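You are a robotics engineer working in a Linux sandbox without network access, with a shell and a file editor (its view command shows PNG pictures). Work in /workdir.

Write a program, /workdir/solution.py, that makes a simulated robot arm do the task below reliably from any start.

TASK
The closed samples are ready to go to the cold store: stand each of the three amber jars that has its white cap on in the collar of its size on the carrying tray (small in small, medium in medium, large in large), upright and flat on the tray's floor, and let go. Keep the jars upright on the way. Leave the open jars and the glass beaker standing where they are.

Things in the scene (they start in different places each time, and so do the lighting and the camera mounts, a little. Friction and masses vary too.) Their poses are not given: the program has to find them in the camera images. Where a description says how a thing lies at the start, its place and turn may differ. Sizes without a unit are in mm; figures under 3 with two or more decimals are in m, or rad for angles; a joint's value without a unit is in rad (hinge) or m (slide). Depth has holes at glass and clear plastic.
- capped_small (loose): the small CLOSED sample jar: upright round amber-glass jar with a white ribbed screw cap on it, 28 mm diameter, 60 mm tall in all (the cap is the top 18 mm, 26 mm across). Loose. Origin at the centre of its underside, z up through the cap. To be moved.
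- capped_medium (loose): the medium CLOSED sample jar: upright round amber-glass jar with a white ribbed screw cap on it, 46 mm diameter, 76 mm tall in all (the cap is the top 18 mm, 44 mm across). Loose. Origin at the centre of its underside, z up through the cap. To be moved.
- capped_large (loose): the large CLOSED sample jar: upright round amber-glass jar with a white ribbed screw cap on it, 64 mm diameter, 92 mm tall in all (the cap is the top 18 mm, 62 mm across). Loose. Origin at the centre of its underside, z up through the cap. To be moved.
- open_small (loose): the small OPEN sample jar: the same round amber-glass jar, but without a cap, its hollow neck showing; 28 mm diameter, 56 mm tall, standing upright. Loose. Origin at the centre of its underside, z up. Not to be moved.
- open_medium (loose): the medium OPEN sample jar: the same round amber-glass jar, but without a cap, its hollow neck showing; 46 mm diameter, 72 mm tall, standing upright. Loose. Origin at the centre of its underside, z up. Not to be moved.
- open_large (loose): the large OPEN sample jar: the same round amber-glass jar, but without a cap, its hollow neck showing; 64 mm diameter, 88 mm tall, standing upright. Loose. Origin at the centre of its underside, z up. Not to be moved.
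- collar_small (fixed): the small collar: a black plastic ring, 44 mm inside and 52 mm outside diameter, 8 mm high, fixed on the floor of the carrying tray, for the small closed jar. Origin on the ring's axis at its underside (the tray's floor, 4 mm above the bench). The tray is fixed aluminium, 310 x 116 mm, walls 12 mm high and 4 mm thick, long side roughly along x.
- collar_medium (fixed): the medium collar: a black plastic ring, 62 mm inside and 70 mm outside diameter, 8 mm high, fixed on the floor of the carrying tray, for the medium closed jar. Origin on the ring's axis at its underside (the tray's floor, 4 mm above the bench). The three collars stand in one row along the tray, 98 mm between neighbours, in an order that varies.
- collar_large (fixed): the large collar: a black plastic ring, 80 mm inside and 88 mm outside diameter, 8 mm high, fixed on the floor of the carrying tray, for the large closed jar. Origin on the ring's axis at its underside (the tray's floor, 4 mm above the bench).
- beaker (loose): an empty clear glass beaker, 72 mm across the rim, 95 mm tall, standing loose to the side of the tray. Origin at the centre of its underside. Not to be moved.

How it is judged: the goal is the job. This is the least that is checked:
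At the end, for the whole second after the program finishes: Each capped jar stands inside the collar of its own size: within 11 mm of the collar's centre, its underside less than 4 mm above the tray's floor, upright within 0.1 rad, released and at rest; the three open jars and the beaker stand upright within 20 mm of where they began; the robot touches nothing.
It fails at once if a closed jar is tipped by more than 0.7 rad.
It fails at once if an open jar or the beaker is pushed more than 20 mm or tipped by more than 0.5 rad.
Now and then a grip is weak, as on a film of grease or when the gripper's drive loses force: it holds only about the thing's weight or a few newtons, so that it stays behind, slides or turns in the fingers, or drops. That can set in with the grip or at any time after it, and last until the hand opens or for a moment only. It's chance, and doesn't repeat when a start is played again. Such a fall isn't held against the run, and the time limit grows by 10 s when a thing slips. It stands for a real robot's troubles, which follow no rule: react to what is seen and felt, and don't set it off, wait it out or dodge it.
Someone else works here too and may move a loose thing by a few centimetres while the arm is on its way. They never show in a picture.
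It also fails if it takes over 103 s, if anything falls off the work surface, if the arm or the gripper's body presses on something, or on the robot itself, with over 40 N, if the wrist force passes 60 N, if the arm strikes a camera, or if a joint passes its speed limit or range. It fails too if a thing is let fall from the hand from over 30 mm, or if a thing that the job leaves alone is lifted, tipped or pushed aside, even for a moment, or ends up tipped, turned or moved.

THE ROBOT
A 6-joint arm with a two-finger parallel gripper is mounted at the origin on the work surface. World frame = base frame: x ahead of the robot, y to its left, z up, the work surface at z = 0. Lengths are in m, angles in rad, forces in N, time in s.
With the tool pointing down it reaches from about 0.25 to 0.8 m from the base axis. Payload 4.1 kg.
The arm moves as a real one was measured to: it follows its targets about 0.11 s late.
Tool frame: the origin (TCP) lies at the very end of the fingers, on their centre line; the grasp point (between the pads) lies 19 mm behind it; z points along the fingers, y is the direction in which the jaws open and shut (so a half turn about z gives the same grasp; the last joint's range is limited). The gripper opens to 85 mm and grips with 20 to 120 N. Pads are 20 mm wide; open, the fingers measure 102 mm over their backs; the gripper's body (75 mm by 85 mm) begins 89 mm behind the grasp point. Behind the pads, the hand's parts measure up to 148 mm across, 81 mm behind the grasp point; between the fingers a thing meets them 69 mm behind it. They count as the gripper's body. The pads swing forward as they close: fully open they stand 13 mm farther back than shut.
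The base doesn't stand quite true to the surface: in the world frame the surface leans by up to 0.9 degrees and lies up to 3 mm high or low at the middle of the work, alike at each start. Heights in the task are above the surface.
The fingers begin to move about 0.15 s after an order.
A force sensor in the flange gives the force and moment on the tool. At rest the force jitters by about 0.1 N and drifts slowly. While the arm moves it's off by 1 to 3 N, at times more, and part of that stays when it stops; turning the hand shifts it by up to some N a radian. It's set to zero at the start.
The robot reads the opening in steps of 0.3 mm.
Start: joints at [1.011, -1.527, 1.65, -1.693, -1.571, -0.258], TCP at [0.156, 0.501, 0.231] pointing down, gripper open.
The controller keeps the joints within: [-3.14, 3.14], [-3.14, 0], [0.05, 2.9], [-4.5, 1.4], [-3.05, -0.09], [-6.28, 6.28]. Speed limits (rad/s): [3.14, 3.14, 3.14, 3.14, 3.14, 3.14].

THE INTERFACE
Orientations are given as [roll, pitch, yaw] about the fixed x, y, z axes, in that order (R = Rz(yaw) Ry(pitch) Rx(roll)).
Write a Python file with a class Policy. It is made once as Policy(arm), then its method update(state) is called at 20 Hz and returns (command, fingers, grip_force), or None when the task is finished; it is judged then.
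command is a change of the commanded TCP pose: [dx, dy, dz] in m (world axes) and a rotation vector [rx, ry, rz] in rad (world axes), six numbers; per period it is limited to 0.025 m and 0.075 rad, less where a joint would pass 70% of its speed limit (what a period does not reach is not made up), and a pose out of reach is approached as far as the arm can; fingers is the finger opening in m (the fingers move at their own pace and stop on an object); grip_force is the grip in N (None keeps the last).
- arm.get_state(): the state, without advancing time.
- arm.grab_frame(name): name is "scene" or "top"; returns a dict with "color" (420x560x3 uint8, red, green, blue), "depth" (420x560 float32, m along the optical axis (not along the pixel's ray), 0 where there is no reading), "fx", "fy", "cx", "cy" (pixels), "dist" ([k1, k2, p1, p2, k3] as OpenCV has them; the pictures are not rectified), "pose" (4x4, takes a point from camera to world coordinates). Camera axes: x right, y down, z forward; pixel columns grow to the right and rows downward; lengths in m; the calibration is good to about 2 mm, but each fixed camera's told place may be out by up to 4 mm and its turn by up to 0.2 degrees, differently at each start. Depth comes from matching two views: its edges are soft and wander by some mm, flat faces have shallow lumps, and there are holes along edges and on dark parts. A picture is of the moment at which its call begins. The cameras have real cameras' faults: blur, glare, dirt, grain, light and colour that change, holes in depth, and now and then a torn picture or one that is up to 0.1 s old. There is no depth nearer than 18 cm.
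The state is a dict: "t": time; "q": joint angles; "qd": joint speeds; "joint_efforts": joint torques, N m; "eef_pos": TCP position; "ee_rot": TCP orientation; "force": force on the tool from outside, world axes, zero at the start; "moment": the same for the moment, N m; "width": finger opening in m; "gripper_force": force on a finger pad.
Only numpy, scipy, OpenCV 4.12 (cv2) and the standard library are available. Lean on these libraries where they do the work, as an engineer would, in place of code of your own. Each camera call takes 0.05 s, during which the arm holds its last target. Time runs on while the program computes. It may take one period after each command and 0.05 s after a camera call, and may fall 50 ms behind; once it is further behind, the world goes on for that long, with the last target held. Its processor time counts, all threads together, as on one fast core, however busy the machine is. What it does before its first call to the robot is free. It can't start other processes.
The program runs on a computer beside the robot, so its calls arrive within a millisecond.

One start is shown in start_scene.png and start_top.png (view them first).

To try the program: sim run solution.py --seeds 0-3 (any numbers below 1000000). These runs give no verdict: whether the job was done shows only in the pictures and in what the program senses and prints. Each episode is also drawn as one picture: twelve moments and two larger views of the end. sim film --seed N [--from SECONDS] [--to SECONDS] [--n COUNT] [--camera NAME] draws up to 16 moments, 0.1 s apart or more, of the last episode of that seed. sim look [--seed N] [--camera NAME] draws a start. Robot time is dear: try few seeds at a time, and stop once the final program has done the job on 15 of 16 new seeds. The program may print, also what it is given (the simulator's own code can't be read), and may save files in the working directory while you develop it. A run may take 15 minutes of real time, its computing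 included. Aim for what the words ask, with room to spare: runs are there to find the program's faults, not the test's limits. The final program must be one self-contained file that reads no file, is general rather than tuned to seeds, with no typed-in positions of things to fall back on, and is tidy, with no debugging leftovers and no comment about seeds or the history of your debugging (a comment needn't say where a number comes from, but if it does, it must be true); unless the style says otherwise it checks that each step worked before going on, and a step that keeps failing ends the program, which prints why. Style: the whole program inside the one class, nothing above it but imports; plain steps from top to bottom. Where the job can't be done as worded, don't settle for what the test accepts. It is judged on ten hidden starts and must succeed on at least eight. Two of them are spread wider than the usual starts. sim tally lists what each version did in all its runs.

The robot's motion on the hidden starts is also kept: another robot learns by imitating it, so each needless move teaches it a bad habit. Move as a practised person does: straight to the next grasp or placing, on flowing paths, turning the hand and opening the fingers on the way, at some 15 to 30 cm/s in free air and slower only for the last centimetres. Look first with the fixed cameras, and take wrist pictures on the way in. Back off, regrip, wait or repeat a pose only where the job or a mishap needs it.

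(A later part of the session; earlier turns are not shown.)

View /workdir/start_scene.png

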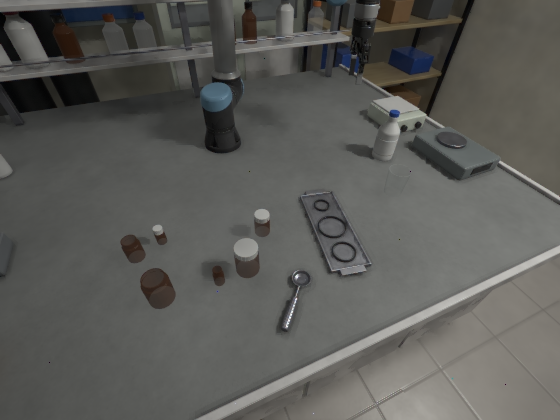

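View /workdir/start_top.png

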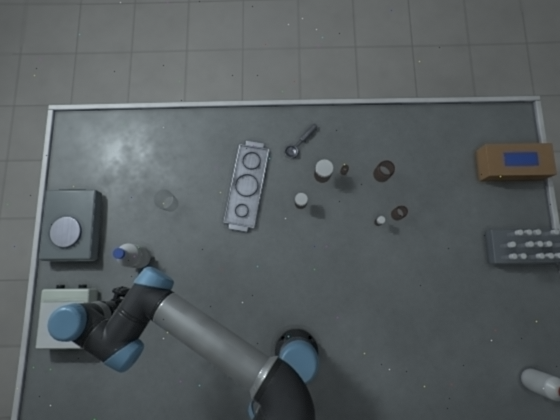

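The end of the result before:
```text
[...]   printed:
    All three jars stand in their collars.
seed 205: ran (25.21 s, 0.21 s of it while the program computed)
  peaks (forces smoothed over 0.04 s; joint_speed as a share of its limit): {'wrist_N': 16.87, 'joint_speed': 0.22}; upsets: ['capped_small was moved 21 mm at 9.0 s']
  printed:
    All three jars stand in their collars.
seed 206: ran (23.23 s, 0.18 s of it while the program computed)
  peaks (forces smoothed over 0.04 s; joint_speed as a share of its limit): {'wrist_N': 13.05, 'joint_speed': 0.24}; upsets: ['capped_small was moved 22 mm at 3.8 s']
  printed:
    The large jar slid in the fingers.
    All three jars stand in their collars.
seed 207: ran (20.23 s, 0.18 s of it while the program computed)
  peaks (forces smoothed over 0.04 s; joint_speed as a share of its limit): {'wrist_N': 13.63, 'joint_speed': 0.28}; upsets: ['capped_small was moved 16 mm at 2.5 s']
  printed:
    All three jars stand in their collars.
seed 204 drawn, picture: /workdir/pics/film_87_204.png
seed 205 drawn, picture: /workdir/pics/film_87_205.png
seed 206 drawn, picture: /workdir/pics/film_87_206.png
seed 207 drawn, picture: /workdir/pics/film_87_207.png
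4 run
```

```bash
cd /workdir; sim run solution.py --seeds 208-211; sim run solution.py --seeds 212-215; sim tally solution.py
python3 - <<'E'
import cv2,glob,numpy as np
T=[]
for s in range(200,216):
    im=cv2.imread(glob.glob(f'pics/film_*_{s}.png')[0])[675:,600:][110:380,40:520].copy();cv2.putText(im,str(s),(4,18),0,.6,(0,255,255));T.append(cv2.resize(im,None,fx=1.9,fy=1.9,interpolation=cv2.INTER_CUBIC))
for k in(0,1): cv2.imwrite(f'pics/end{k}.png',np.vstack([np.hstack(T[i:i+2]) for i in range(8*k,8*k+8,2)]))
E
```

View /workdir/pics/end0.png

View /workdir/pics/end1.png

```text
seed 208: ran (28.43 s, 0.23 s of it while the program computed)
  peaks (forces smoothed over 0.04 s; joint_speed as a share of its limit): {'wrist_N': 27.69, 'joint_speed': 0.21}
  printed:
    The small jar slid in the fingers.
    All three jars stand in their collars.
seed 209: ran (22.32 s, 0.27 s of it while the program computed)
  peaks (forces smoothed over 0.04 s; joint_speed as a share of its limit): {'wrist_N': 14.51, 'joint_speed': 0.26}
  printed:
    All three jars stand in their collars.
seed 210: ran (29.77 s, 0.27 s of it while the program computed)
  peaks (forces smoothed over 0.04 s; joint_speed as a share of its limit): {'wrist_N': 10.79, 'joint_speed': 0.26}; upsets: ['capped_small was moved 23 mm at 3.7 s']
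  printed:
    All three jars stand in their collars.
seed 211: ran (23.92 s, 0.27 s of it while the program computed)
  peaks (forces smoothed over 0.04 s; joint_speed as a share of its limit): {'wrist_N': 18.52, 'joint_speed': 0.25}; upsets: ['capped_small was moved 22 mm at 15.4 s']
  printed:
    All three jars stand in their collars.
seed 208 drawn, picture: /workdir/pics/film_91_208.png
seed 209 drawn, picture: /workdir/pics/film_91_209.png
seed 210 drawn, picture: /workdir/pics/film_91_210.png
seed 211 drawn, picture: /workdir/pics/film_91_211.png
4 run
seed 212: ran (22.27 s, 0.28 s of it while the program computed)
  peaks (forces smoothed over 0.04 s; joint_speed as a share of its limit): {'wrist_N': 12.25, 'joint_speed': 0.28}
  printed:
    All three jars stand in their collars.
seed 213: ran (25.05 s, 0.25 s of it while the program computed)
  peaks (forces smoothed over 0.04 s; joint_speed as a share of its limit): {'wrist_N': 18.06, 'joint_speed': 0.46}
  printed:
    All three jars stand in their collars.
seed 214: ran (24.53 s, 0.28 s of it while the program computed)
  peaks (forces smoothed over 0.04 s; joint_speed as a share of its limit): {'wrist_N': 15.63, 'joint_speed': 0.27}; upsets: ['capped_small was moved 24 mm at 2.6 s']
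  printed:
    All three jars stand in their collars.
seed 215: ran (24.51 s, 0.26 s of it while the program computed)
  peaks (forces smoothed over 0.04 s; joint_speed as a share of its limit): {'wrist_N': 13.29, 'joint_speed': 0.25}; upsets: ['capped_small was moved 25 mm at 3.0 s']
  printed:
    All three jars stand in their collars.
seed 212 drawn, picture: /workdir/pics/film_95_212.png
seed 213 drawn, picture: /workdir/pics/film_95_213.png
seed 214 drawn, picture: /workdir/pics/film_95_214.png
seed 215 drawn, picture: /workdir/pics/film_95_215.png
4 run
version 1, dev/cap.py: 16 runs, on seeds 0-15; peak wrist force 0 N, highest fall 0 mm, largest shift of a thing to be left alone 0 mm
version 2, dev/e1.py: 1 runs, on seeds 2; peak wrist force 25 N, highest fall 0 mm, largest shift of a thing to be left alone 0 mm
version 3, dev/w.py: 4 runs, on seeds 0-3; peak wrist force 14 N, highest fall 8 mm, largest shift of a thing to be left alone 11 mm
version 4, dev/w.py: 6 runs, on seeds 4-9; peak wrist force 16 N, highest fall 0 mm, largest shift of a thing to be left alone 0 mm
version 5, dev/f.py: 4 runs, on seeds 20-23; peak wrist force 22 N, highest fall 0 mm, largest shift of a thing to be left alone 0 mm
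version 6, dev/f.py: 4 runs, on seeds 23-26; peak wrist force 39 N, highest fall 24 mm, largest shift of a thing to be left alone 0 mm
version 7, dev/f.py: 2 runs, on seeds 27-28; peak wrist force 13 N, highest fall 0 mm, largest shift of a thing to be left alone 0 mm
version 8, dev/f.py: 2 runs, on seeds 29-30; peak wrist force 23 N, highest fall 0 mm, largest shift of a thing to be left alone 0 mm
version 9, dev/cap.py: 40 runs, on seeds 100-139; peak wrist force 0 N, highest fall 0 mm, largest shift of a thing to be left alone 0 mm
version 10, solution.py as it stands: 16 runs, on seeds 200-215; peak wrist force 28 N, highest fall 0 mm, largest shift of a thing to be left alone 0 mm
```

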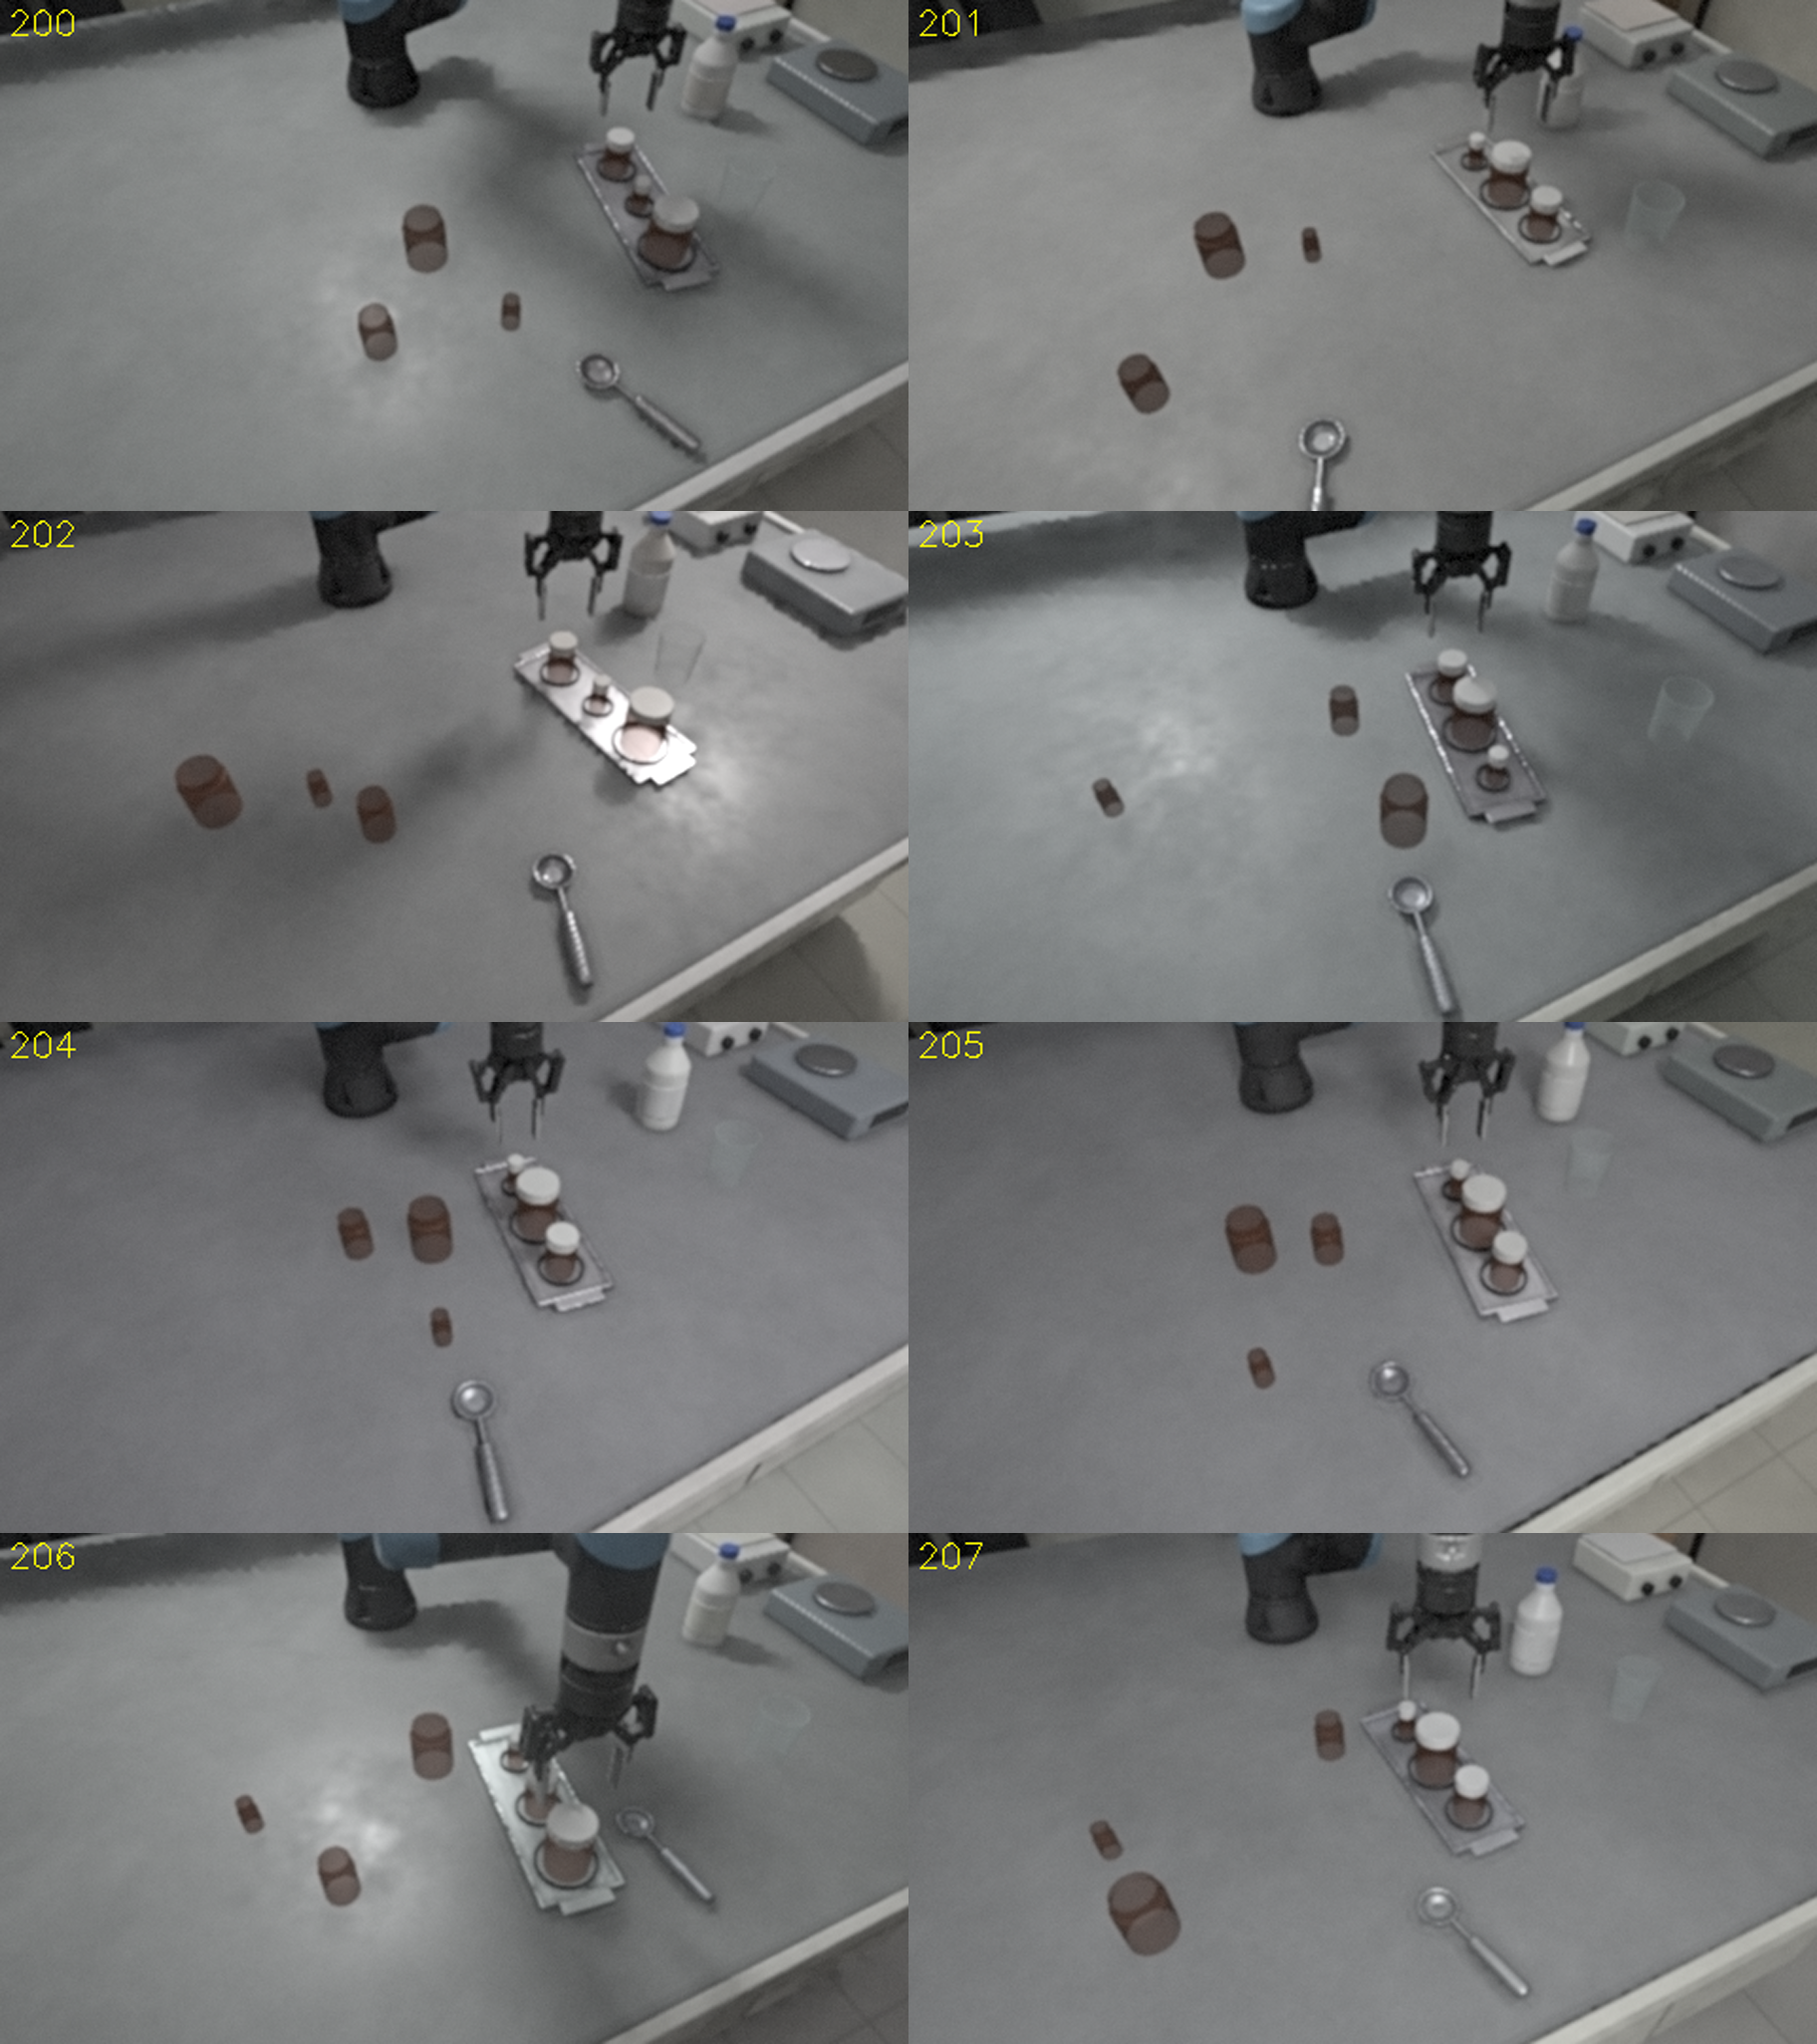

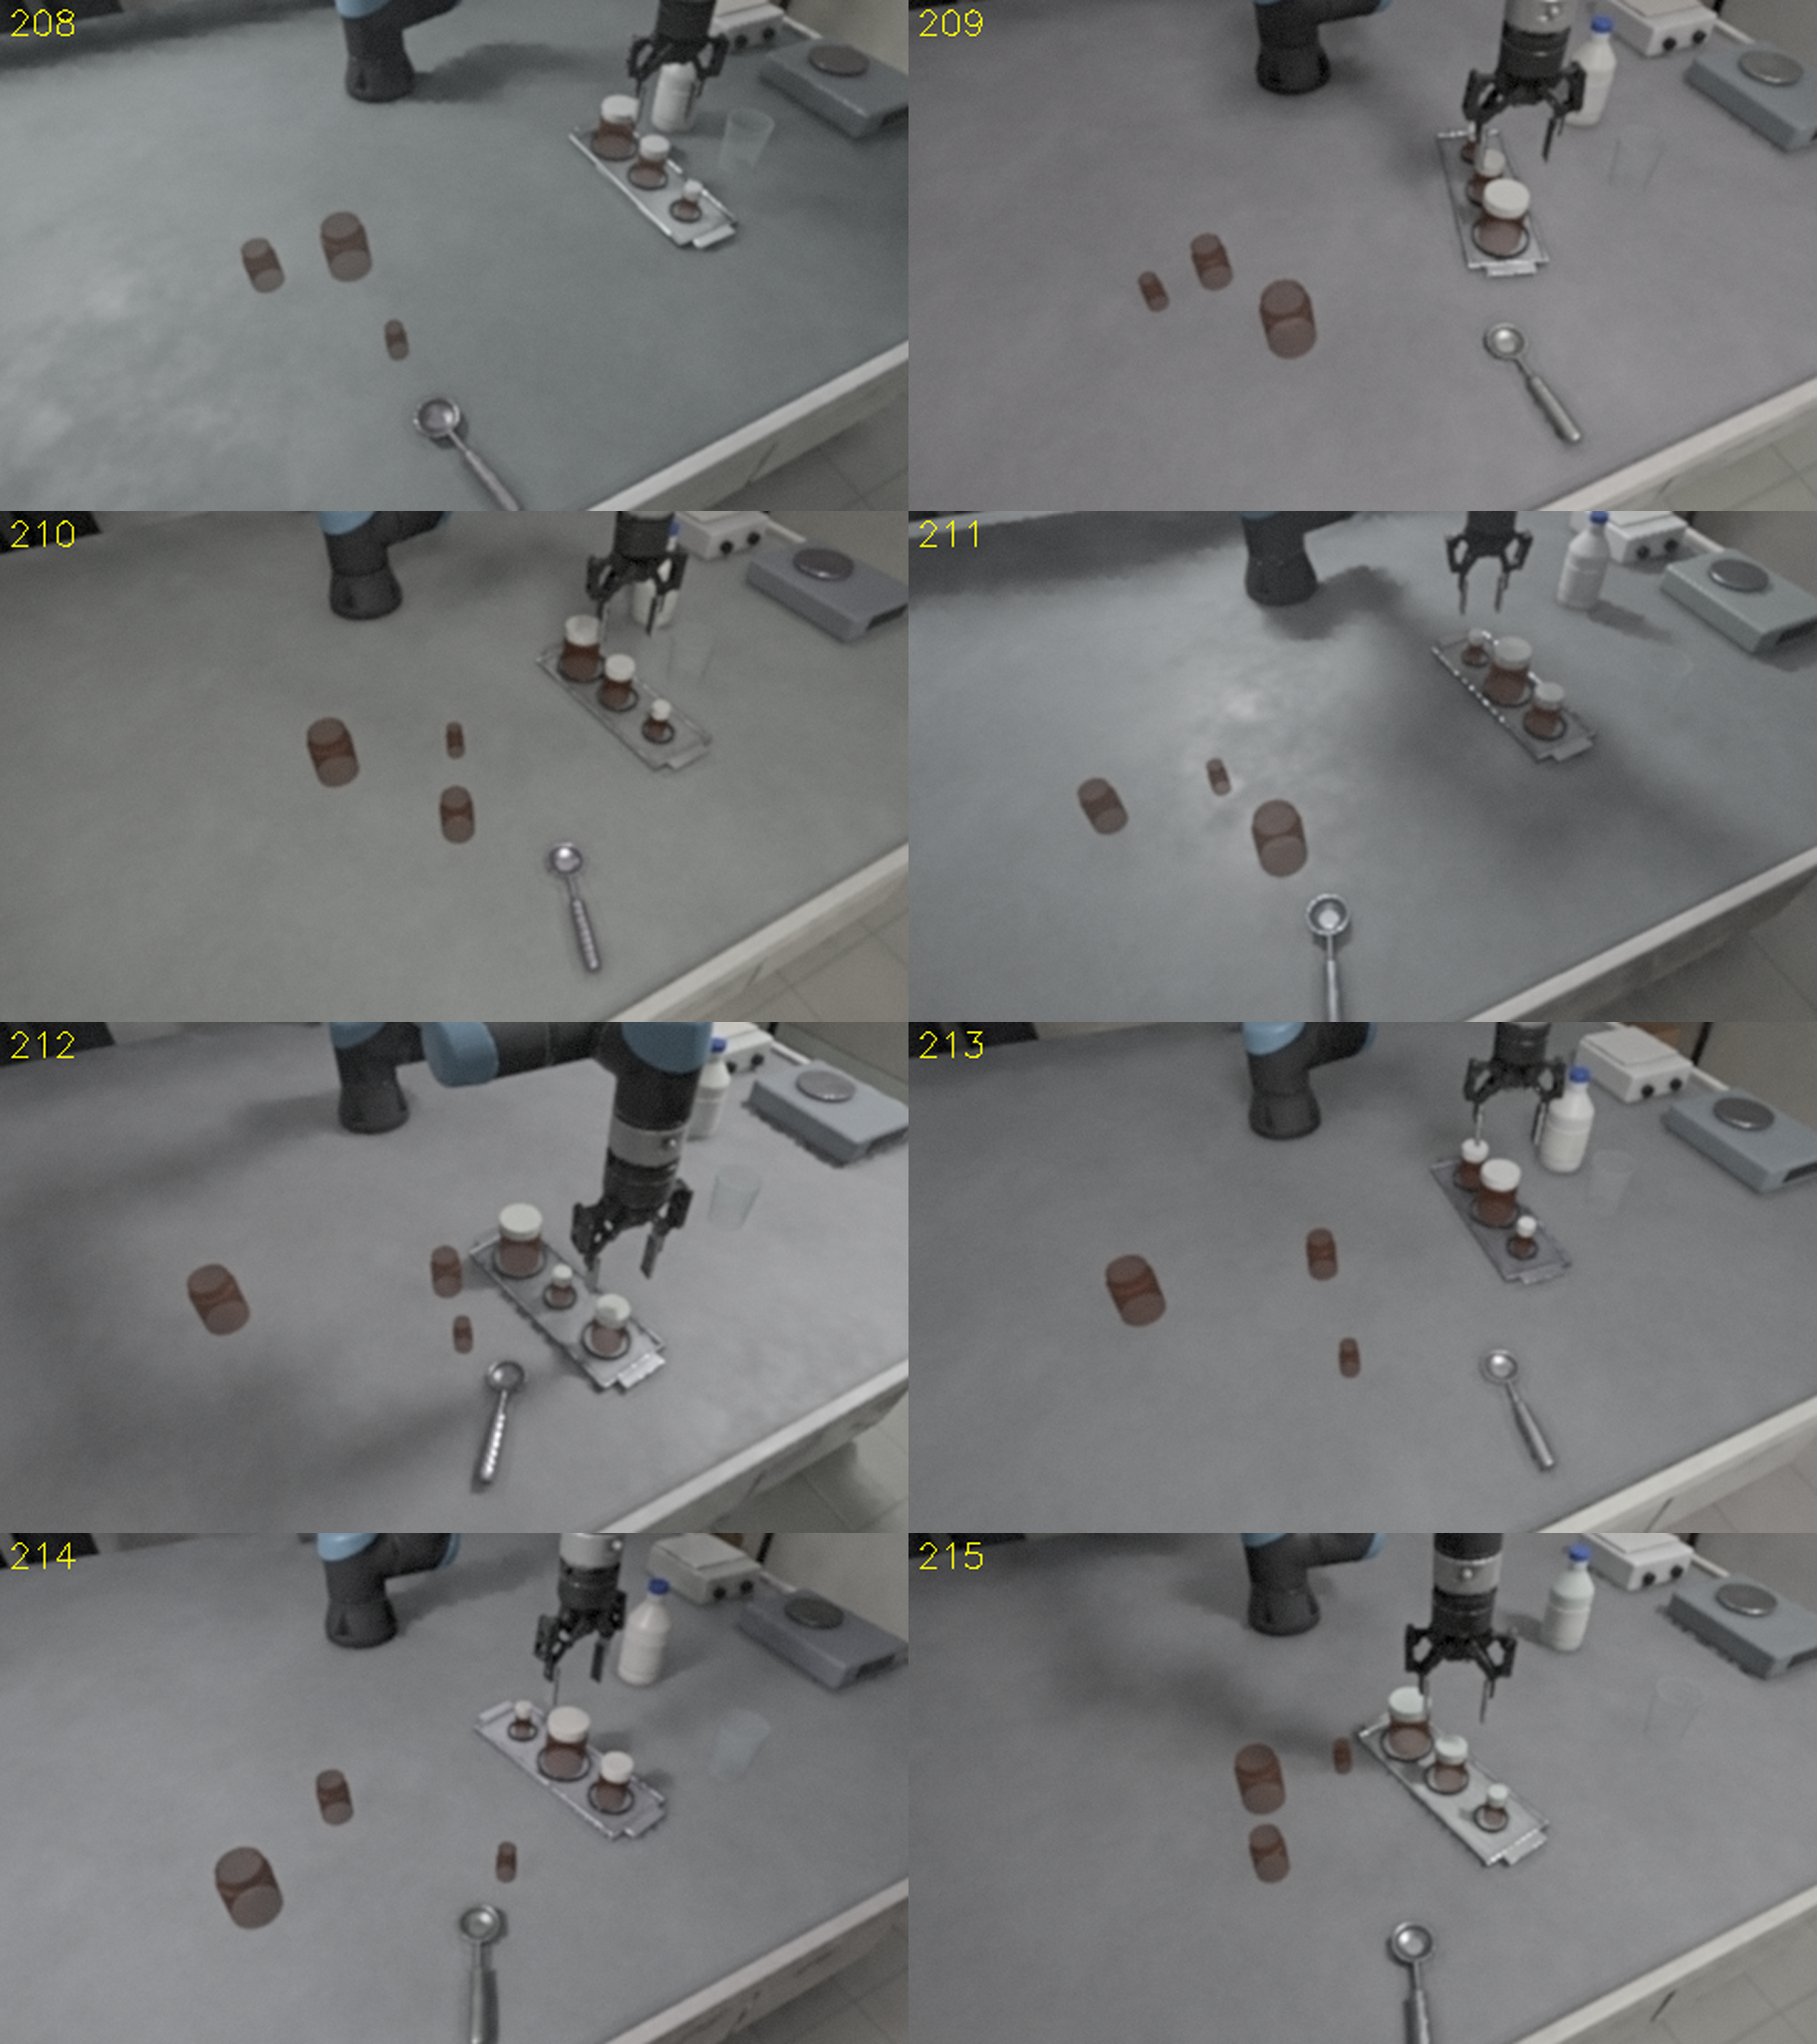

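```bash
cd /workdir; a=$(sim film --seed 206 --from 16 --to 18.5 --n 4 | awk '{print $NF}'); b=$(sim film --seed 209 --from 15 --to 17.5 --n 4 | awk '{print $NF}'); python3 -c "
import cv2,numpy as np
cv2.imwrite('pics/chk.png',cv2.resize(np.vstack([cv2.imread('$a'),cv2.imread('$b')]),None,fx=1.5,fy=1.5,interpolation=cv2.INTER_CUBIC))"; rm -rf data logs __pycache__ dev/__pycache__; grep -n -i "seed\|open(\|pickle" solution.py; ls
```

View /workdir/pics/chk.png

```text
dev
pics
solution.py
start_scene.png
start_top.png
```

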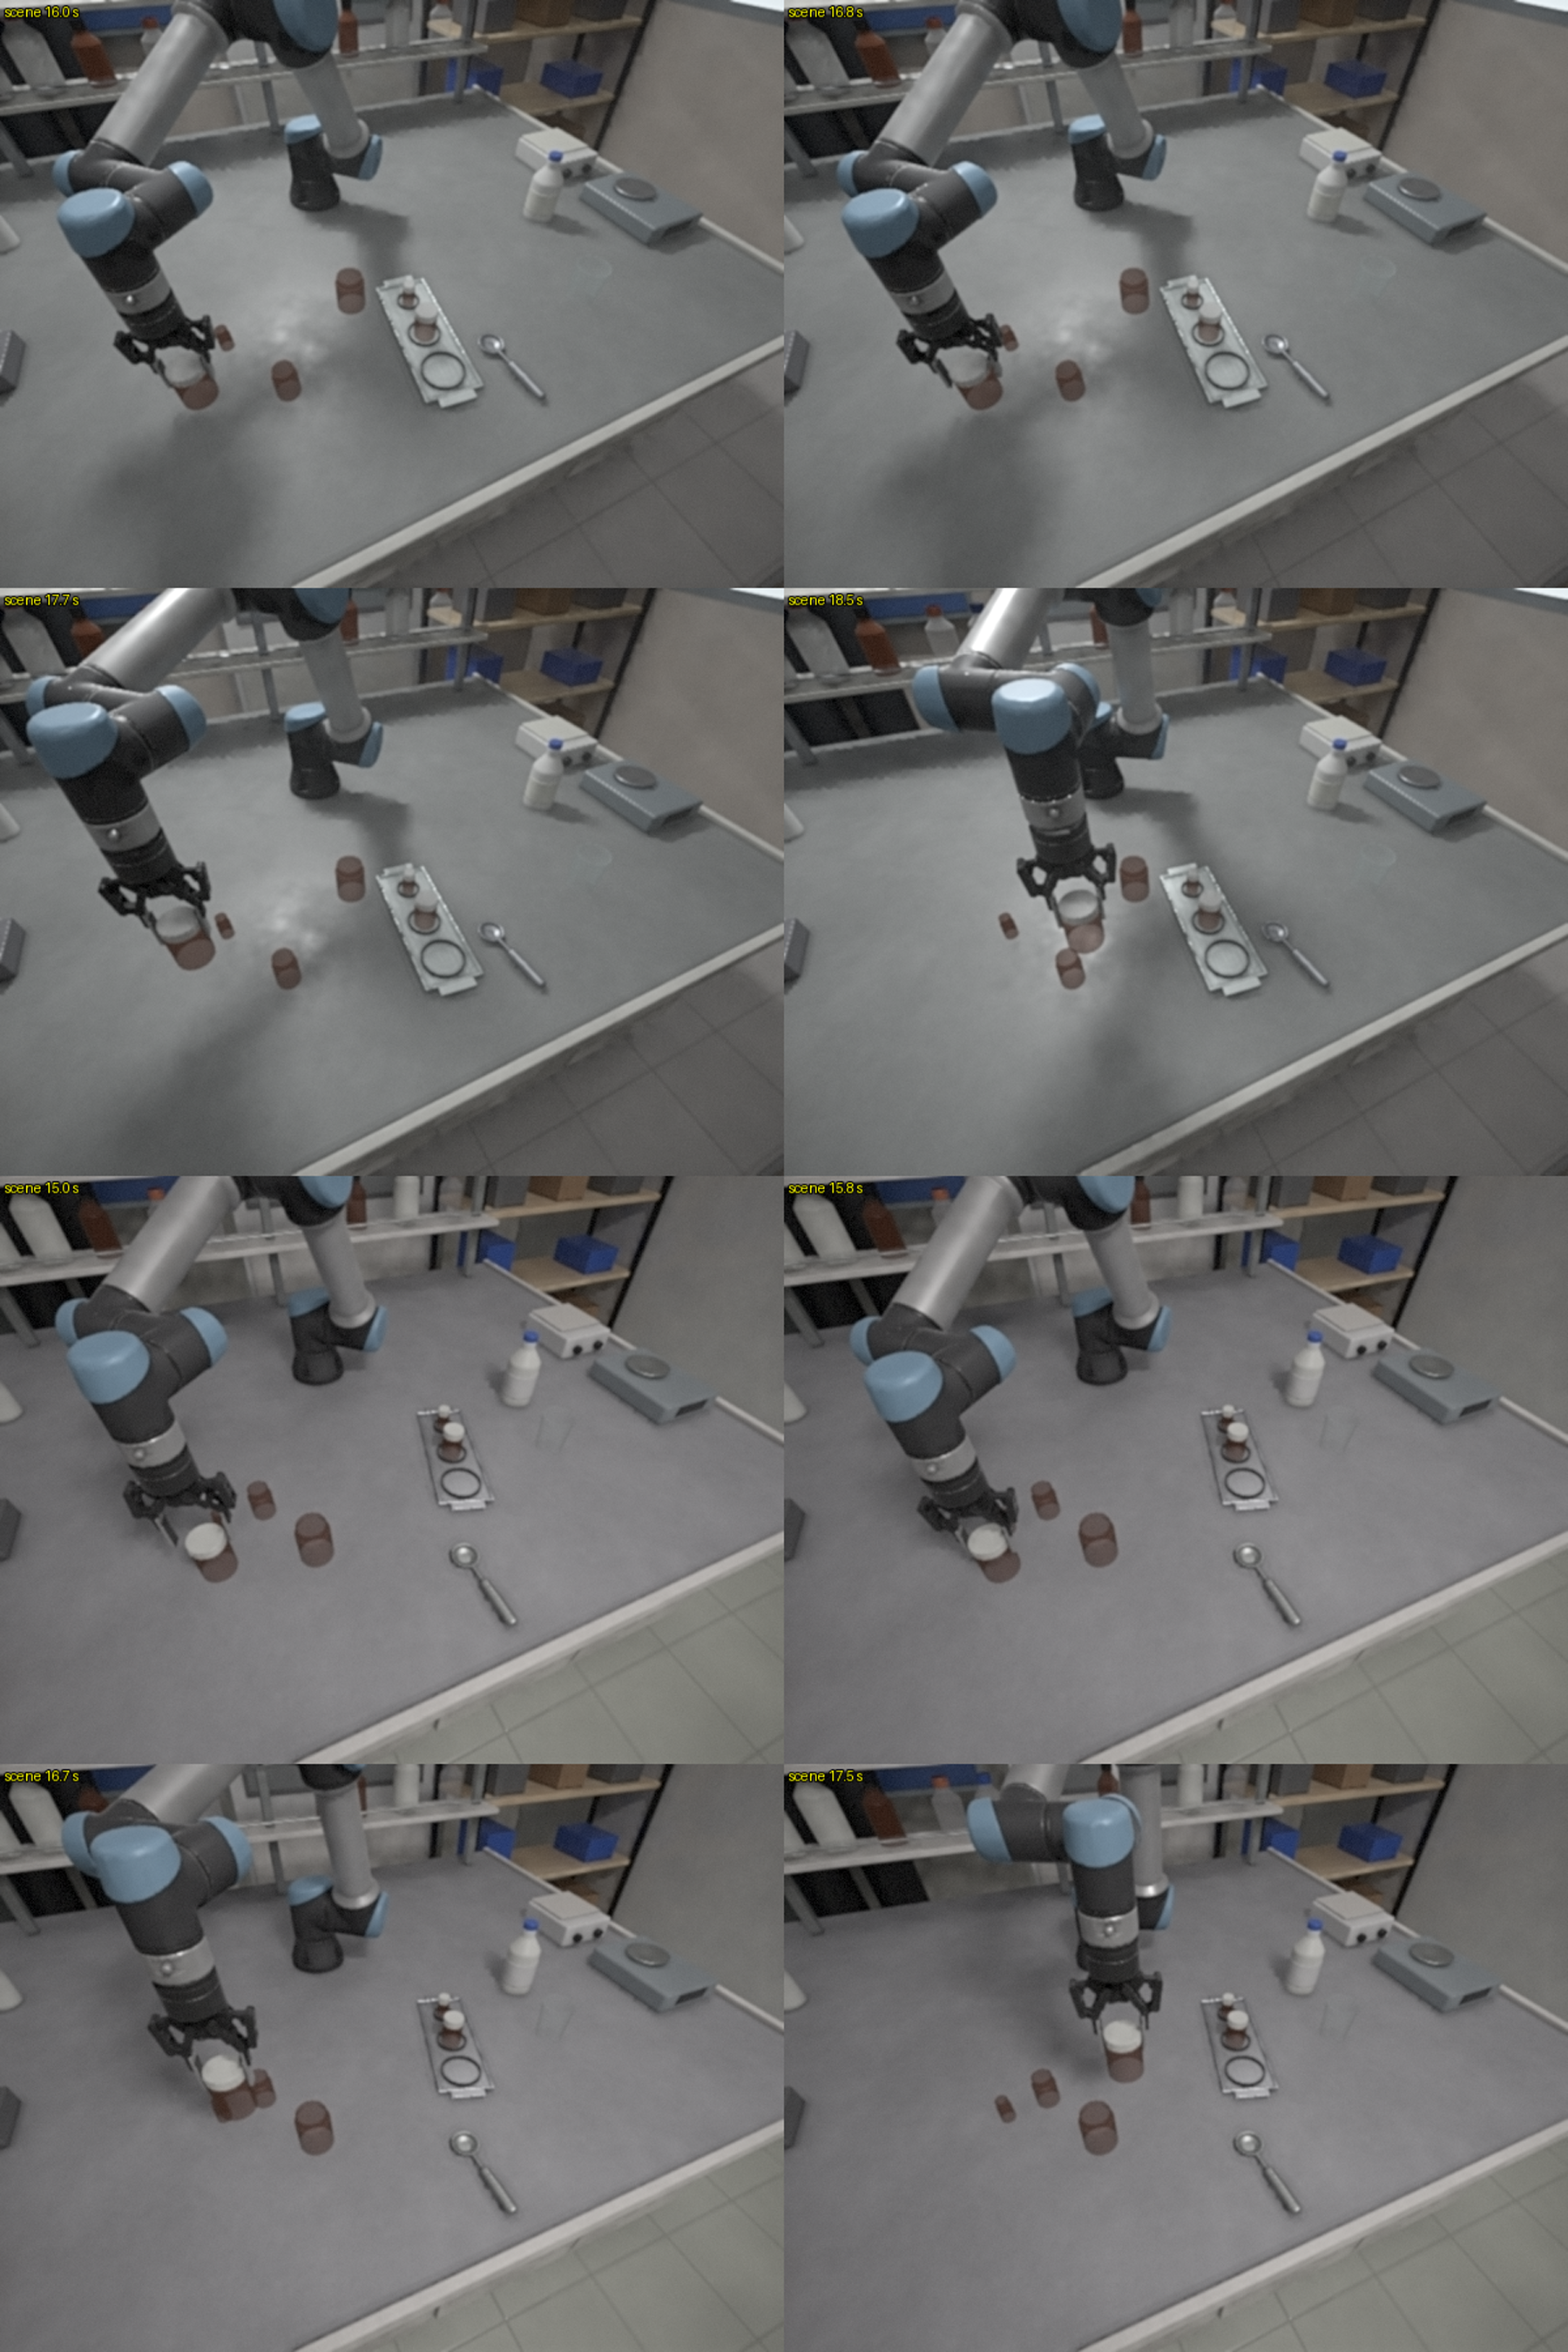

